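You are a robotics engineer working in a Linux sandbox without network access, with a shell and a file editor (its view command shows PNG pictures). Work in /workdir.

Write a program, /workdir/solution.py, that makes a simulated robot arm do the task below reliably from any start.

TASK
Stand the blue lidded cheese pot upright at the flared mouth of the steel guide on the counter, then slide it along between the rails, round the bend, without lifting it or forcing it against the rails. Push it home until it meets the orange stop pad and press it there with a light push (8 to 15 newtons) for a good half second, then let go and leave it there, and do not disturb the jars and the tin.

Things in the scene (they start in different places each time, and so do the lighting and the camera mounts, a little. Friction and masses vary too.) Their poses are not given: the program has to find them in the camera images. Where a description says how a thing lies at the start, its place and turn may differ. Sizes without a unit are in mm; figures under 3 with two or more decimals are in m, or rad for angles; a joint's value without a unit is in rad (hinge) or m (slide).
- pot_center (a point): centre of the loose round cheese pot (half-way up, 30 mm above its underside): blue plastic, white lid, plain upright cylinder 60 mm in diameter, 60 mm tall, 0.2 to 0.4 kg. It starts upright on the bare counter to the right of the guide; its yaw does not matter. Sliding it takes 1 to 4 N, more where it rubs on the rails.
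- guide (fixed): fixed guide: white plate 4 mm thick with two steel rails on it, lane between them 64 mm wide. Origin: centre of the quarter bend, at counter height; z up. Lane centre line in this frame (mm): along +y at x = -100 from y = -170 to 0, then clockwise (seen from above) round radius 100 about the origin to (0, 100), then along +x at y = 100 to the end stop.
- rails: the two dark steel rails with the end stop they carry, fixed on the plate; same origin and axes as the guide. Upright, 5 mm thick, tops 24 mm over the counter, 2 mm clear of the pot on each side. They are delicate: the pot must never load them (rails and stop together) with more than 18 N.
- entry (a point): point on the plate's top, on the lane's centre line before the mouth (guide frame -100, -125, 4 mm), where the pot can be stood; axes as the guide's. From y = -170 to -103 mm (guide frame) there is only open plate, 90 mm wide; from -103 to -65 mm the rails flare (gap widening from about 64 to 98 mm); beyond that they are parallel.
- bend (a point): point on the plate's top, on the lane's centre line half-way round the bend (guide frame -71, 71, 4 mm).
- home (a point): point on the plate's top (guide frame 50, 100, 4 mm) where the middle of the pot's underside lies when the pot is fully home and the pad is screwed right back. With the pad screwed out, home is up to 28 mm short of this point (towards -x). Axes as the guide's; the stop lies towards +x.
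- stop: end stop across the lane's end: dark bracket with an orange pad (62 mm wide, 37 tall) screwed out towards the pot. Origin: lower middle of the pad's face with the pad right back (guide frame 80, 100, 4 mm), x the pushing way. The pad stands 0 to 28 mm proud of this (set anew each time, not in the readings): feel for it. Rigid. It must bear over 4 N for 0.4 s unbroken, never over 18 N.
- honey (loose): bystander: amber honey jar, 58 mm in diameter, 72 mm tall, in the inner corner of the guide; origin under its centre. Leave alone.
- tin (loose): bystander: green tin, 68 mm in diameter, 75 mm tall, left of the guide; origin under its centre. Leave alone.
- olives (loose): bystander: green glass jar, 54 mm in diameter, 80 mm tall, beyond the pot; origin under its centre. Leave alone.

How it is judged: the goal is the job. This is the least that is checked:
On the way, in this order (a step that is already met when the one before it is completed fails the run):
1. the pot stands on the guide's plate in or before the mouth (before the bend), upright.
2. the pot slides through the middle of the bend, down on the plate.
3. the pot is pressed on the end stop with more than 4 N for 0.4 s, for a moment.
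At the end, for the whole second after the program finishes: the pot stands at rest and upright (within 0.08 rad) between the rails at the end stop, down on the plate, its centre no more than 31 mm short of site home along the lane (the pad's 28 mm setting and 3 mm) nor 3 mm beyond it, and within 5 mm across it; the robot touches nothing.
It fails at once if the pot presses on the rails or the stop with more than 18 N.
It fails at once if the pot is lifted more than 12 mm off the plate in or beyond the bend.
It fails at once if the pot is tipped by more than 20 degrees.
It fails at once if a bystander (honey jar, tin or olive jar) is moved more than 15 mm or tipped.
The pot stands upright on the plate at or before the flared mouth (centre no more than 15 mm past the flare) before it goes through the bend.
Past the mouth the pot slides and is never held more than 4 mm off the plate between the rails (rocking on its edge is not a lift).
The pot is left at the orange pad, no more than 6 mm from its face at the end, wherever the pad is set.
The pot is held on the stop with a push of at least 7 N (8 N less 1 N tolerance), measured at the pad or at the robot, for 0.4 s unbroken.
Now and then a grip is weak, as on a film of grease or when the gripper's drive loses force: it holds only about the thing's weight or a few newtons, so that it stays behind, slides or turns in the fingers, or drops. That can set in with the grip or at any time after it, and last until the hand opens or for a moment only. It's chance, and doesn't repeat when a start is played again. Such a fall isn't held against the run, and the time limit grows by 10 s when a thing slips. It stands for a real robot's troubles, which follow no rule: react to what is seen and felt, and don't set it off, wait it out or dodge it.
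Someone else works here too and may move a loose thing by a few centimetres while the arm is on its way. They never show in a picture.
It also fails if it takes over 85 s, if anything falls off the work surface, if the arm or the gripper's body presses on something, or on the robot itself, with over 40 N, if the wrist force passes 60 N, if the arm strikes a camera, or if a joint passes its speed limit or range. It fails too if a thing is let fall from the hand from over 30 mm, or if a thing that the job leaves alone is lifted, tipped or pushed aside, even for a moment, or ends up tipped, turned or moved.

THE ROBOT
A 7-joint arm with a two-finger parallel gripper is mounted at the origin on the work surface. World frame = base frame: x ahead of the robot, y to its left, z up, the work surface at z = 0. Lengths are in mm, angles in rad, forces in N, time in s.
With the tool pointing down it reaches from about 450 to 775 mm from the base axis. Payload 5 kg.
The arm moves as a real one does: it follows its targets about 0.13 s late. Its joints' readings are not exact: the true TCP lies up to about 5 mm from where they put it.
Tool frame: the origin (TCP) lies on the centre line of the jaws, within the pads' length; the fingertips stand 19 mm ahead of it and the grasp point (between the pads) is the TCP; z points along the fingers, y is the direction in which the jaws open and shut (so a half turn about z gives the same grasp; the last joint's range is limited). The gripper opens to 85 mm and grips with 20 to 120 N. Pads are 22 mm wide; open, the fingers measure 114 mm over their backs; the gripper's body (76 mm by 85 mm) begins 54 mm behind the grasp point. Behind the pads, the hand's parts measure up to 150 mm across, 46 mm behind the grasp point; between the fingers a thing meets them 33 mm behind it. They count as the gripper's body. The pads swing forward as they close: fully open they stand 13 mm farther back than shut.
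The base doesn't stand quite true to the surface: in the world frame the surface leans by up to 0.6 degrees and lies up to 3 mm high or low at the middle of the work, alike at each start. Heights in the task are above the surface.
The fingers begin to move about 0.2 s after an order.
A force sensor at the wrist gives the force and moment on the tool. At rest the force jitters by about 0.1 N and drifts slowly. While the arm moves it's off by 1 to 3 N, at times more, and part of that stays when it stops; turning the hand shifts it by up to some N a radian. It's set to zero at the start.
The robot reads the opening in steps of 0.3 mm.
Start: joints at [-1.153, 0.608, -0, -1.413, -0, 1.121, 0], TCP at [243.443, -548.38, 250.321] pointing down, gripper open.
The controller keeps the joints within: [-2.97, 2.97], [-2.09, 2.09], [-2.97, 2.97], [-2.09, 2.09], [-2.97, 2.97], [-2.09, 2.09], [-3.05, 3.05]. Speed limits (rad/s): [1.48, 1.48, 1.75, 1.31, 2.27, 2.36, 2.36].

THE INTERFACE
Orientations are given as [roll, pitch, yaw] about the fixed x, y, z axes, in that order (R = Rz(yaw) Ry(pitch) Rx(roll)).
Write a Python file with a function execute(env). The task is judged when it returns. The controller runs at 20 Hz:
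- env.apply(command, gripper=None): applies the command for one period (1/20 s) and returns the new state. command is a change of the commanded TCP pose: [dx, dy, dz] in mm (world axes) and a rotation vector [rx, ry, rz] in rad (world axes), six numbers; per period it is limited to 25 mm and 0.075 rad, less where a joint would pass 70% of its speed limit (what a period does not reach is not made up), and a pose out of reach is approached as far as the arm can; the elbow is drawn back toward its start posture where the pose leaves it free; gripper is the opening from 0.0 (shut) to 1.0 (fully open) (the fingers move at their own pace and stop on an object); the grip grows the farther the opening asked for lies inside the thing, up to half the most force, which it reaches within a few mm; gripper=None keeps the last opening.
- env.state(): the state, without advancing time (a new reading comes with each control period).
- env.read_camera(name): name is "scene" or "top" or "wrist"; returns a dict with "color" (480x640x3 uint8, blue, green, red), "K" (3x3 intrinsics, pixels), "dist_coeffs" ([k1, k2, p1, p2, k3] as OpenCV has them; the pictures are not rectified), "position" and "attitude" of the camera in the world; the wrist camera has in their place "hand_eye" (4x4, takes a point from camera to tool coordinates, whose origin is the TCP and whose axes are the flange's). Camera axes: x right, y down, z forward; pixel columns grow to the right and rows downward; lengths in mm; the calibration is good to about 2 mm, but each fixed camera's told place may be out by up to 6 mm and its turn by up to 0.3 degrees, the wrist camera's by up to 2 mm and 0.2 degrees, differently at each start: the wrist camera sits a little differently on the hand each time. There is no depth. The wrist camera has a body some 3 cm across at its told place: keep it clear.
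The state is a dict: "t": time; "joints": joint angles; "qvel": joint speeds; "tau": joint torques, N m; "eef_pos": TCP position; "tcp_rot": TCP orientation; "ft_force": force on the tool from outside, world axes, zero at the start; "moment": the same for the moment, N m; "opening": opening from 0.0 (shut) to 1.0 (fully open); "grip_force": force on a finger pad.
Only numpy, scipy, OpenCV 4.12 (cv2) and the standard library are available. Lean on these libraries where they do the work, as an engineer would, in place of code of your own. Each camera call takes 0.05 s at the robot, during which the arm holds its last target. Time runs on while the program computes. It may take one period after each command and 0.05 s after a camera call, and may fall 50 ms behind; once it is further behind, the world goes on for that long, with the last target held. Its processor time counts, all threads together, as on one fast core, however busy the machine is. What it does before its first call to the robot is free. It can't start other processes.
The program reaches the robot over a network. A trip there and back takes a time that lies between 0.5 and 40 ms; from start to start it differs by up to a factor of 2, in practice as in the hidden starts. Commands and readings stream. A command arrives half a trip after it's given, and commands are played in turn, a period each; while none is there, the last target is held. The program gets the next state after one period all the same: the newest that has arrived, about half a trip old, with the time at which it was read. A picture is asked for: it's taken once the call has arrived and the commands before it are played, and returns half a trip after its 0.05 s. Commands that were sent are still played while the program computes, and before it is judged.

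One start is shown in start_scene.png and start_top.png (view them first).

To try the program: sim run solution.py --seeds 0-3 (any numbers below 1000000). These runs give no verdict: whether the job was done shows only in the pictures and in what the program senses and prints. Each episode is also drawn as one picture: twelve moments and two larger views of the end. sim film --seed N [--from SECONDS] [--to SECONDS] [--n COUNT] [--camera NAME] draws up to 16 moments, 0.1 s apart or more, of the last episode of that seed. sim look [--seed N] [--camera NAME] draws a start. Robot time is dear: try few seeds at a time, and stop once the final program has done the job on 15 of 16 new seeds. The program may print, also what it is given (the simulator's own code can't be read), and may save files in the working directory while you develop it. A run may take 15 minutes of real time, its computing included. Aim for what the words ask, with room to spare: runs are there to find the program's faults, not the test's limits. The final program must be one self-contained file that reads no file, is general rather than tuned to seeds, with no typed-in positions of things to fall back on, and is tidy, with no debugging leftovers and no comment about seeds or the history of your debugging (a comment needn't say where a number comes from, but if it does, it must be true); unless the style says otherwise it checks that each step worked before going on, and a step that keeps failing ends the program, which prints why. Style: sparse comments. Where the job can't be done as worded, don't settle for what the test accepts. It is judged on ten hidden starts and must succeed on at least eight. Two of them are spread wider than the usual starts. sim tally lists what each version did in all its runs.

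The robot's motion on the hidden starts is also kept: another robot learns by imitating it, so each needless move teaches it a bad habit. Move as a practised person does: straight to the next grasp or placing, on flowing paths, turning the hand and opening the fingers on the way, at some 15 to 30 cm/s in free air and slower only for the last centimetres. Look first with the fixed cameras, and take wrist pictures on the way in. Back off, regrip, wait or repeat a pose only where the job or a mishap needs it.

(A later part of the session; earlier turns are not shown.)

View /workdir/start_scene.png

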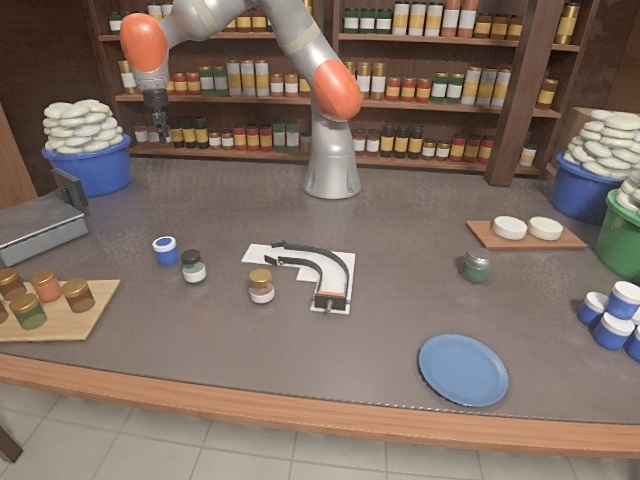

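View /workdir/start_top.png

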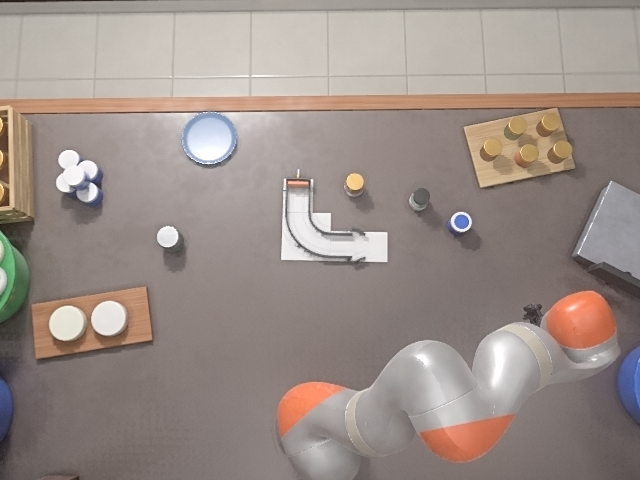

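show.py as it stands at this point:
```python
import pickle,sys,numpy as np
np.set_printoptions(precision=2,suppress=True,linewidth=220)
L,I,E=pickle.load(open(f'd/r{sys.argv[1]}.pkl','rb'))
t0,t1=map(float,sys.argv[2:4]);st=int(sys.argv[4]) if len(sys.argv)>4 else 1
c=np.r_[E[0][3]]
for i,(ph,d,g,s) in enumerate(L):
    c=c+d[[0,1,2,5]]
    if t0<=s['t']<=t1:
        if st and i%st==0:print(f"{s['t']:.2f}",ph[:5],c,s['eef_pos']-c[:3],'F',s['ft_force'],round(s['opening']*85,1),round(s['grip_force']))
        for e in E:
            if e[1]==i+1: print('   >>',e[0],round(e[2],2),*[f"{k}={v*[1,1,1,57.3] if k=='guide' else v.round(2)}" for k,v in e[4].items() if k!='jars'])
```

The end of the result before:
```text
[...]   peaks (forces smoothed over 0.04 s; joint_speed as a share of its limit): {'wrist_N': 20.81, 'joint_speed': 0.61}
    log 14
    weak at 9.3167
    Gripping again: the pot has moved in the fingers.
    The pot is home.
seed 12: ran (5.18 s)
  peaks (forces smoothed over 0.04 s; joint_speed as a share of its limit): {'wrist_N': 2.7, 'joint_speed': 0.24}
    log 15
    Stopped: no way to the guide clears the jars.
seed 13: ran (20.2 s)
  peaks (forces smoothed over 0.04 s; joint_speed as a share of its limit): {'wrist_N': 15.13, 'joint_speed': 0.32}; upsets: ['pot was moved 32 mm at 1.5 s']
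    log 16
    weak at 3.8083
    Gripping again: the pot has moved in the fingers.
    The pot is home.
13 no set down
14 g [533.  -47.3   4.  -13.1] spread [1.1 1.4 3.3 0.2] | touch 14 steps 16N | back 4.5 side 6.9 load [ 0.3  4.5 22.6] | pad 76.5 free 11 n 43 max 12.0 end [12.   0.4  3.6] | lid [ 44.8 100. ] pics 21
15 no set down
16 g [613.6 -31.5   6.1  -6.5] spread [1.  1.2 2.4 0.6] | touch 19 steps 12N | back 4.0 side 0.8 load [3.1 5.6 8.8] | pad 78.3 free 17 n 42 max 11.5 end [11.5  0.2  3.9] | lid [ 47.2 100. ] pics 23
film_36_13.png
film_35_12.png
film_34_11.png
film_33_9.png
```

```bash
cd /workdir; python3 show.py 13 4.6 7;  python3 show.py 15 0 7 0; python3 show.py 14 9.3 12.2; python3 - <<'E'
import pickle
L,I,E=pickle.load(open('/workdir/d/r15.pkl','rb'))
for e in E: print(e[0],e[3],e[4].get('jars'))
E
```

View /workdir/pics/film_35_12.png

```text
4.61 grip [ 625.07 -282.33   49.94   -0.3 ] [0.13 0.09 0.3 ] F [-2.83  2.67 11.52] 58.8 47
4.66 grip [ 625.07 -282.33   49.94   -0.3 ] [0.14 0.07 0.39] F [-2.73  2.62 10.37] 58.5 62
   >> grip 4.66 seat=[ -0.25   0.   -16.61] stem=[ 0.  0. 61.] guide=[631.88   8.81   5.94   7.78] lid=[ 624.96 -282.22   66.94]
4.71 carry [ 625.07 -282.33   51.01   -0.3 ] [ 0.14  0.07 -0.68] F [-2.78  2.53 10.83] 58.5 62
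4.76 carry [ 625.07 -282.33   53.9    -0.3 ] [ 0.1   0.09 -3.46] F [-0.01  1.16  1.23] 58.5 64
4.81 carry [ 625.07 -282.33   58.15   -0.3 ] [-0.08  0.11 -7.18] F [-0.17  0.43 -5.  ] 58.5 65
4.86 carry [ 624.63 -281.58   63.32   -0.3 ] [  0.21  -0.64 -10.5 ] F [-0.09  0.12 -5.3 ] 58.5 65
4.91 carry [ 623.36 -279.4    68.94   -0.3 ] [  1.37  -2.71 -12.93] F [ 0.76  0.62 -4.29] 58.5 65
4.96 carry [ 621.3  -275.94   74.57   -0.3 ] [  3.02  -5.53 -14.31] F [-0.1  -0.38 -4.55] 58.5 65
5.01 carry [ 618.51 -271.36   79.74   -0.3 ] [  4.97  -8.62 -14.48] F [ 0.48 -1.02 -4.48] 58.5 65
5.06 carry [ 615.07 -265.77   83.99   -0.3 ] [  6.9  -11.59 -13.46] F [ 0.61 -0.62 -4.01] 58.5 65
5.11 carry [ 611.05 -259.31   86.88   -0.3 ] [  8.74 -14.33 -11.22] F [ 0.65 -0.62 -2.97] 58.5 65
5.16 carry [ 606.54 -252.1    87.94   -0.27] [ 10.37 -16.74  -7.76] F [ 0.25 -1.34 -2.92] 58.5 65
   >> inspect 5.22 seat=[ -0.19   0.84 -16.6 ] stem=[ 0.09  0.19 61.  ] guide=[631.88   8.81   5.94   7.78] lid=[ 615.41 -267.8    98.05]
5.28 carry [ 601.66 -244.25   87.94   -0.23] [  7.83 -12.22  -1.65] F [-0.66  1.17 -2.77] 58.5 65
5.33 carry [ 596.5  -235.87   87.94   -0.19] [ 10.6  -16.93  -0.78] F [ 1.64 -2.39 -3.53] 58.5 65
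5.38 carry [ 591.19 -227.07   87.94   -0.15] [ 12.5  -20.45  -0.43] F [ 0.89 -1.48 -3.96] 58.5 65
5.42 carry [ 585.83 -217.96   87.94   -0.11] [ 13.56 -22.61  -0.32] F [ 1.36 -0.92 -4.02] 58.5 65
5.47 carry [ 580.54 -208.66   87.94   -0.07] [ 14.04 -23.94  -0.25] F [-0.49 -0.71 -3.74] 58.5 65
5.53 carry [ 575.44 -199.26   87.94   -0.03] [ 14.08 -24.72  -0.22] F [-0.69 -0.14 -2.32] 58.5 65
5.58 carry [ 570.62 -189.9    87.94    0.01] [ 13.75 -25.1   -0.19] F [ 0.25 -0.1  -3.52] 58.5 65
   >> inspect 5.64 seat=[ -0.17   0.8  -16.65] stem=[-0.03  0.05 61.  ] guide=[629.23   8.48   6.3    7.97] lid=[ 582.44 -212.76  104.41]
5.69 carry [ 566.16 -180.68   87.43    0.05] [  8.02 -15.43   0.4 ] F [-1.13  1.27 -2.27] 60.0 65
5.74 carry [ 562.09 -171.76   86.      0.09] [  9.48 -19.47   1.82] F [ 0.9  -2.05  0.47] 60.0 65
5.79 carry [ 558.52 -163.26   83.84    0.13] [  9.91 -21.66   3.59] F [ 0.52 -0.98 -0.29] 60.0 65
5.84 carry [ 555.49 -155.36   81.13    0.14] [  9.42 -21.91   5.26] F [-0.18  0.45 -0.44] 60.0 65
5.89 carry [ 553.04 -148.21   78.06    0.14] [  8.38 -20.98   6.67] F [ 0.26  0.05 -0.34] 60.0 65
5.94 carry [ 551.15 -142.02   74.81    0.14] [  7.06 -19.24   7.69] F [-0.76  0.84  0.04] 60.0 65
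   >> carry 5.94 seat=[ -0.17   0.8  -16.65] stem=[-0.03  0.05 61.  ] guide=[629.23   8.48   6.3    7.97] lid=[ 582.44 -212.76  104.41]
   >> look_for_pot 2.83 stem=[ 0.  0. 61.] guide=[535.9   24.13  -0.    -9.25] lid=[ 589.01 -301.99   67.19]
   >> approach 3.52 stem=[ 0.  0. 61.] guide=[535.9   24.13  -0.    -9.25] lid=[ 589.01 -301.99   67.19]
   >> look_for_pot 3.77 stem=[ 0.  0. 61.] guide=[535.9   24.13  -0.    -9.25] lid=[ 589.18 -302.04   67.27]
   >> grip 3.82 stem=[ 0.  0. 61.] guide=[535.9   24.13   6.27  -9.25] lid=[ 589.18 -302.04   67.27]
9.32 slide [454.99  17.09  50.35  -0.24] [-3.33 -4.59  0.01] F [-0.11 -0.34  3.77] 58.5 65
9.37 slide [457.24  19.77  50.37  -0.24] [-4.72 -6.01 -0.01] F [-1.85 -2.38  5.09] 58.5 65
9.42 slide [459.58  22.38  50.4   -0.24] [-5.74 -6.93 -0.02] F [-1.41 -2.25  4.86] 58.5 65
9.47 slide [461.99  24.92  50.43  -0.24] [-6.35 -7.26 -0.03] F [-1.23 -1.91  3.58] 58.5 65
9.52 slide [464.49  27.37  50.46  -0.24] [-6.76 -7.28 -0.03] F [-0.8  -1.55  3.86] 58.5 65
9.57 slide [467.07  29.74  50.49  -0.24] [-7.07 -7.14 -0.06] F [-0.11 -0.45 -1.99] 59.7 65
9.62 slide [469.73  32.02  50.47  -0.24] [-7.33 -6.92 -0.03] F [-0.31 -0.73  0.02] 60.0 65
9.67 slide [472.46  34.2   50.46  -0.24] [-7.57 -6.69 -0.02] F [ 0.31 -0.56  0.06] 60.0 65
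9.72 slide [475.27  36.29  50.47  -0.24] [-7.81 -6.43 -0.01] F [-0.19 -0.66  0.44] 60.0 65
9.77 slide [478.15  38.28  50.48  -0.24] [-7.95 -6.25  0.01] F [ 0.77 -2.4   1.48] 60.0 65
9.82 slide [481.1   40.17  50.51  -0.24] [-8.09 -6.11  0.02] F [ 1.08 -7.87  4.58] 60.0 65
9.87 slide [473.09  33.27  50.53  -0.24] [2.79 2.71 0.05] F [ 1.04 -7.87  5.77] 60.0 65
   >> inspect 9.95 seat=[ -3.14   0.7  -16.67] stem=[-0.31  0.42 61.  ] guide=[533.66 -45.8    2.65 -13.06] lid=[473.57  36.61  67.25] hanging=[ 0.2  -0.06 -2.29] aside=-0.36
   >> slide 9.95 seat=[ -3.14   0.7  -16.67] stem=[-0.31  0.42 61.  ] guide=[533.66 -45.8    2.65 -13.06] lid=[473.57  36.61  67.25] hanging=[ 0.2  -0.06 -2.29] aside=-0.36
10.00 let_g [476.66  36.37  50.57  -0.24] [-1.71 -1.35 -0.05] F [-0.25  0.55  0.28] 60.0 65
10.05 let_g [476.66  36.37  50.57  -0.24] [-2.27 -1.94 -0.03] F [-1.37 -0.74  0.41] 60.0 0
10.10 let_g [476.66  36.37  50.57  -0.24] [-1.49 -1.35 -0.02] F [0.41 0.28 0.54] 60.0 0
10.15 let_g [476.66  36.37  50.57  -0.24] [-0.73 -0.68  0.  ] F [ 0.63 -0.14  0.57] 60.0 0
10.20 let_g [476.66  36.37  50.57  -0.24] [-0.35 -0.32  0.  ] F [ 0.5  -0.85  0.41] 60.0 0
10.25 let_g [476.66  36.37  50.57  -0.24] [-0.17 -0.15 -0.01] F [ 0.5  -0.22  0.92] 62.4 0
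10.30 let_g [476.66  36.37  50.57  -0.24] [-0.08 -0.07 -0.  ] F [ 0.76 -0.25  0.73] 69.2 0
10.35 let_g [476.66  36.37  50.57  -0.24] [-0.03 -0.04  0.  ] F [0.75 0.01 0.96] 75.7 0
   >> let_go 10.35 seat=[ -3.14   0.7  -16.67] stem=[-0.31  0.42 61.  ] guide=[533.66 -45.8    2.65 -13.06] lid=[473.57  36.61  67.25] hanging=[ 0.2  -0.06 -2.29] aside=-0.36
   >> look_for_pot 10.43 seat=[ -3.14   0.7  -16.67] stem=[-0.31  0.42 61.  ] guide=[533.66 -45.8    2.65 -13.06] lid=[473.98  36.06  67.32] hanging=[ 0.2  -0.06 -2.29] aside=-0.36
10.47 resea [476.37  36.21  50.53  -0.24] [0.28 0.13 0.05] F [0.61 0.04 0.7 ] 76.6 0
10.53 resea [475.74  35.86  50.44  -0.24] [0.9  0.45 0.13] F [0.92 0.2  0.58] 76.6 0
10.57 resea [475.12  35.51  50.36  -0.24] [1.34 0.73 0.19] F [0.71 0.01 0.29] 76.6 0
10.62 resea [474.83  35.35  50.32  -0.24] [1.25 0.68 0.18] F [ 0.69 -0.3   0.45] 76.6 0
   >> reseat 10.62 seat=[ -3.14   0.7  -16.67] stem=[-0.31  0.42 61.  ] guide=[533.66 -45.8    2.65 -13.06] lid=[473.98  36.06  67.32] hanging=[ 0.2  -0.06 -2.29] aside=-0.36
10.68 grip [474.83  35.35  50.32  -0.24] [0.77 0.42 0.11] F [ 0.57 -0.13  0.65] 76.6 0
   >> look_for_pot 10.75 seat=[ -3.14   0.7  -16.67] stem=[-0.31  0.42 61.  ] guide=[533.66 -45.8    2.65 -13.06] lid=[473.86  35.94  67.19] hanging=[ 0.2  -0.06 -2.29] aside=-0.36
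10.80 grip [474.83  35.35  50.19  -0.24] [0.13 0.05 0.16] F [ 0.45 -0.34  0.2 ] 76.6 0
10.85 grip [474.83  35.35  50.19  -0.24] [0.05 0.03 0.13] F [ 0.53 -0.53  0.17] 76.6 0
10.90 grip [474.83  35.35  50.19  -0.24] [0.03 0.01 0.08] F [ 0.57 -0.3  -0.09] 70.9 0
10.95 grip [474.83  35.35  50.19  -0.24] [ 0.01 -0.    0.04] F [ 0.51 -0.51  0.11] 65.0 0
11.00 grip [474.83  35.35  50.19  -0.24] [ 0.01 -0.01  0.02] F [ 0.6  -0.48  0.28] 63.3 0
11.05 grip [474.83  35.35  50.19  -0.24] [-0.   -0.01  0.01] F [ 0.58 -0.52  0.33] 61.5 0
11.10 grip [474.83  35.35  50.19  -0.24] [0.05 0.05 0.03] F [ 0.2  -0.47  0.21] 60.0 0
11.15 grip [474.83  35.35  50.19  -0.24] [0.06 0.03 0.16] F [-6.05  0.03 28.85] 58.8 45
11.20 grip [474.83  35.35  50.19  -0.24] [0.08 0.04 0.31] F [-4.41 -0.13 22.11] 58.5 59
   >> inspect 11.28 seat=[ -1.1    0.5  -16.57] stem=[-0.31  0.42 61.  ] guide=[533.04 -46.67   2.52 -12.99] lid=[473.73  35.16  67.11] hanging=[ 0.2  -0.06 -2.29] aside=-0.36
   >> grip 11.28 seat=[ -1.1    0.5  -16.57] stem=[-0.31  0.42 61.  ] guide=[533.04 -46.67   2.52 -12.99] lid=[473.73  35.16  67.11] hanging=[ 0.2  -0.06 -2.29] aside=-0.36
11.33 slide [475.28  35.6   50.6   -0.24] [-0.37 -0.2  -0.09] F [-4.24 -0.06 20.32] 58.5 60
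11.38 slide [476.18  36.08  50.6   -0.24] [-1.28 -0.64 -0.06] F [-4.85 -0.71 17.06] 58.5 60
11.43 slide [477.53  36.79  50.61  -0.24] [-2.46 -1.26 -0.01] F [-3.81 -1.69 10.32] 58.5 62
11.48 slide [479.3   37.75  50.62  -0.24] [-3.62 -1.95  0.01] F [-2.48 -1.66  6.71] 58.5 63
11.53 slide [481.49  38.99  50.63  -0.24] [-4.8  -2.69  0.03] F [-2.05 -1.66  5.62] 58.5 63
11.58 slide [484.12  40.46  50.65  -0.24] [-6.02 -3.41  0.02] F [-2.71 -1.65  5.8 ] 58.5 63
11.63 slide [487.21  42.12  50.69  -0.24] [-7.3  -4.06  0.01] F [-1.92 -1.45  7.34] 58.5 63
11.68 slide [490.35  43.68  50.74  -0.24] [-8.17 -4.39 -0.02] F [-2.46 -1.68  7.27] 58.5 63
11.73 slide [493.53  45.14  50.8   -0.24] [-8.7  -4.41 -0.04] F [-2.06 -1.78  7.48] 58.5 63
11.78 slide [496.75  46.5   50.87  -0.24] [-9.01 -4.27 -0.07] F [-1.93 -1.07  7.81] 58.5 63
11.83 slide [500.02  47.76  50.93  -0.24] [-9.22 -4.04 -0.08] F [-1.47 -1.51  6.9 ] 58.5 63
11.88 slide [503.33  48.9   50.99  -0.24] [-9.38 -3.75 -0.09] F [-1.89 -1.24  5.7 ] 58.5 63
   >> inspect 11.96 seat=[ -1.     0.48 -16.59] stem=[-0.31  0.42 61.  ] guide=[533.73 -46.44   2.79 -13.18] lid=[494.45  45.6   67.52] hanging=[ 0.2  -0.06 -2.29] aside=0.0
12.01 slide [506.67  49.96  51.07  -0.24] [-5.61 -1.94 -0.05] F [-0.23 -0.02  4.53] 58.5 63
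12.06 slide [510.04  50.9   51.12  -0.24] [-7.42 -2.31 -0.08] F [-2.93 -0.82  6.18] 58.5 63
12.11 slide [513.44  51.72  51.17  -0.24] [-8.69 -2.45 -0.09] F [-2.05 -0.79  4.86] 58.5 63
12.16 slide [516.87  52.43  51.22  -0.24] [-9.34 -2.33 -0.1 ] F [-1.9  -0.46  4.37] 58.5 63
survey [ 243.44664035 -548.37641535  250.31821219   -1.15301115] [[ 557.         -263.           80.        ]
 [ 605.88330531  -56.92657217   72.        ]]
look_for_pot [ 5.88750340e+02 -3.00778171e+02  1.03000000e+02 -1.61443949e-01] [[ 557.         -263.           80.        ]
 [ 605.88330531  -56.92657217   72.        ]]
approach [ 5.89007721e+02 -3.01993096e+02  5.01921280e+01 -1.61443949e-01] [[ 557.         -263.           80.        ]
 [ 605.88330531  -56.92657217   72.        ]]
look_for_pot [ 5.89007721e+02 -3.01993096e+02  5.01921280e+01 -1.61443949e-01] [[ 557.         -263.           80.        ]
 [ 605.88330531  -56.92657217   72.        ]]
grip [ 5.89007721e+02 -3.01993096e+02  5.02743789e+01 -1.61443949e-01] [[ 557.         -263.           80.        ]
 [ 605.88330531  -56.92657217   72.        ]]
```

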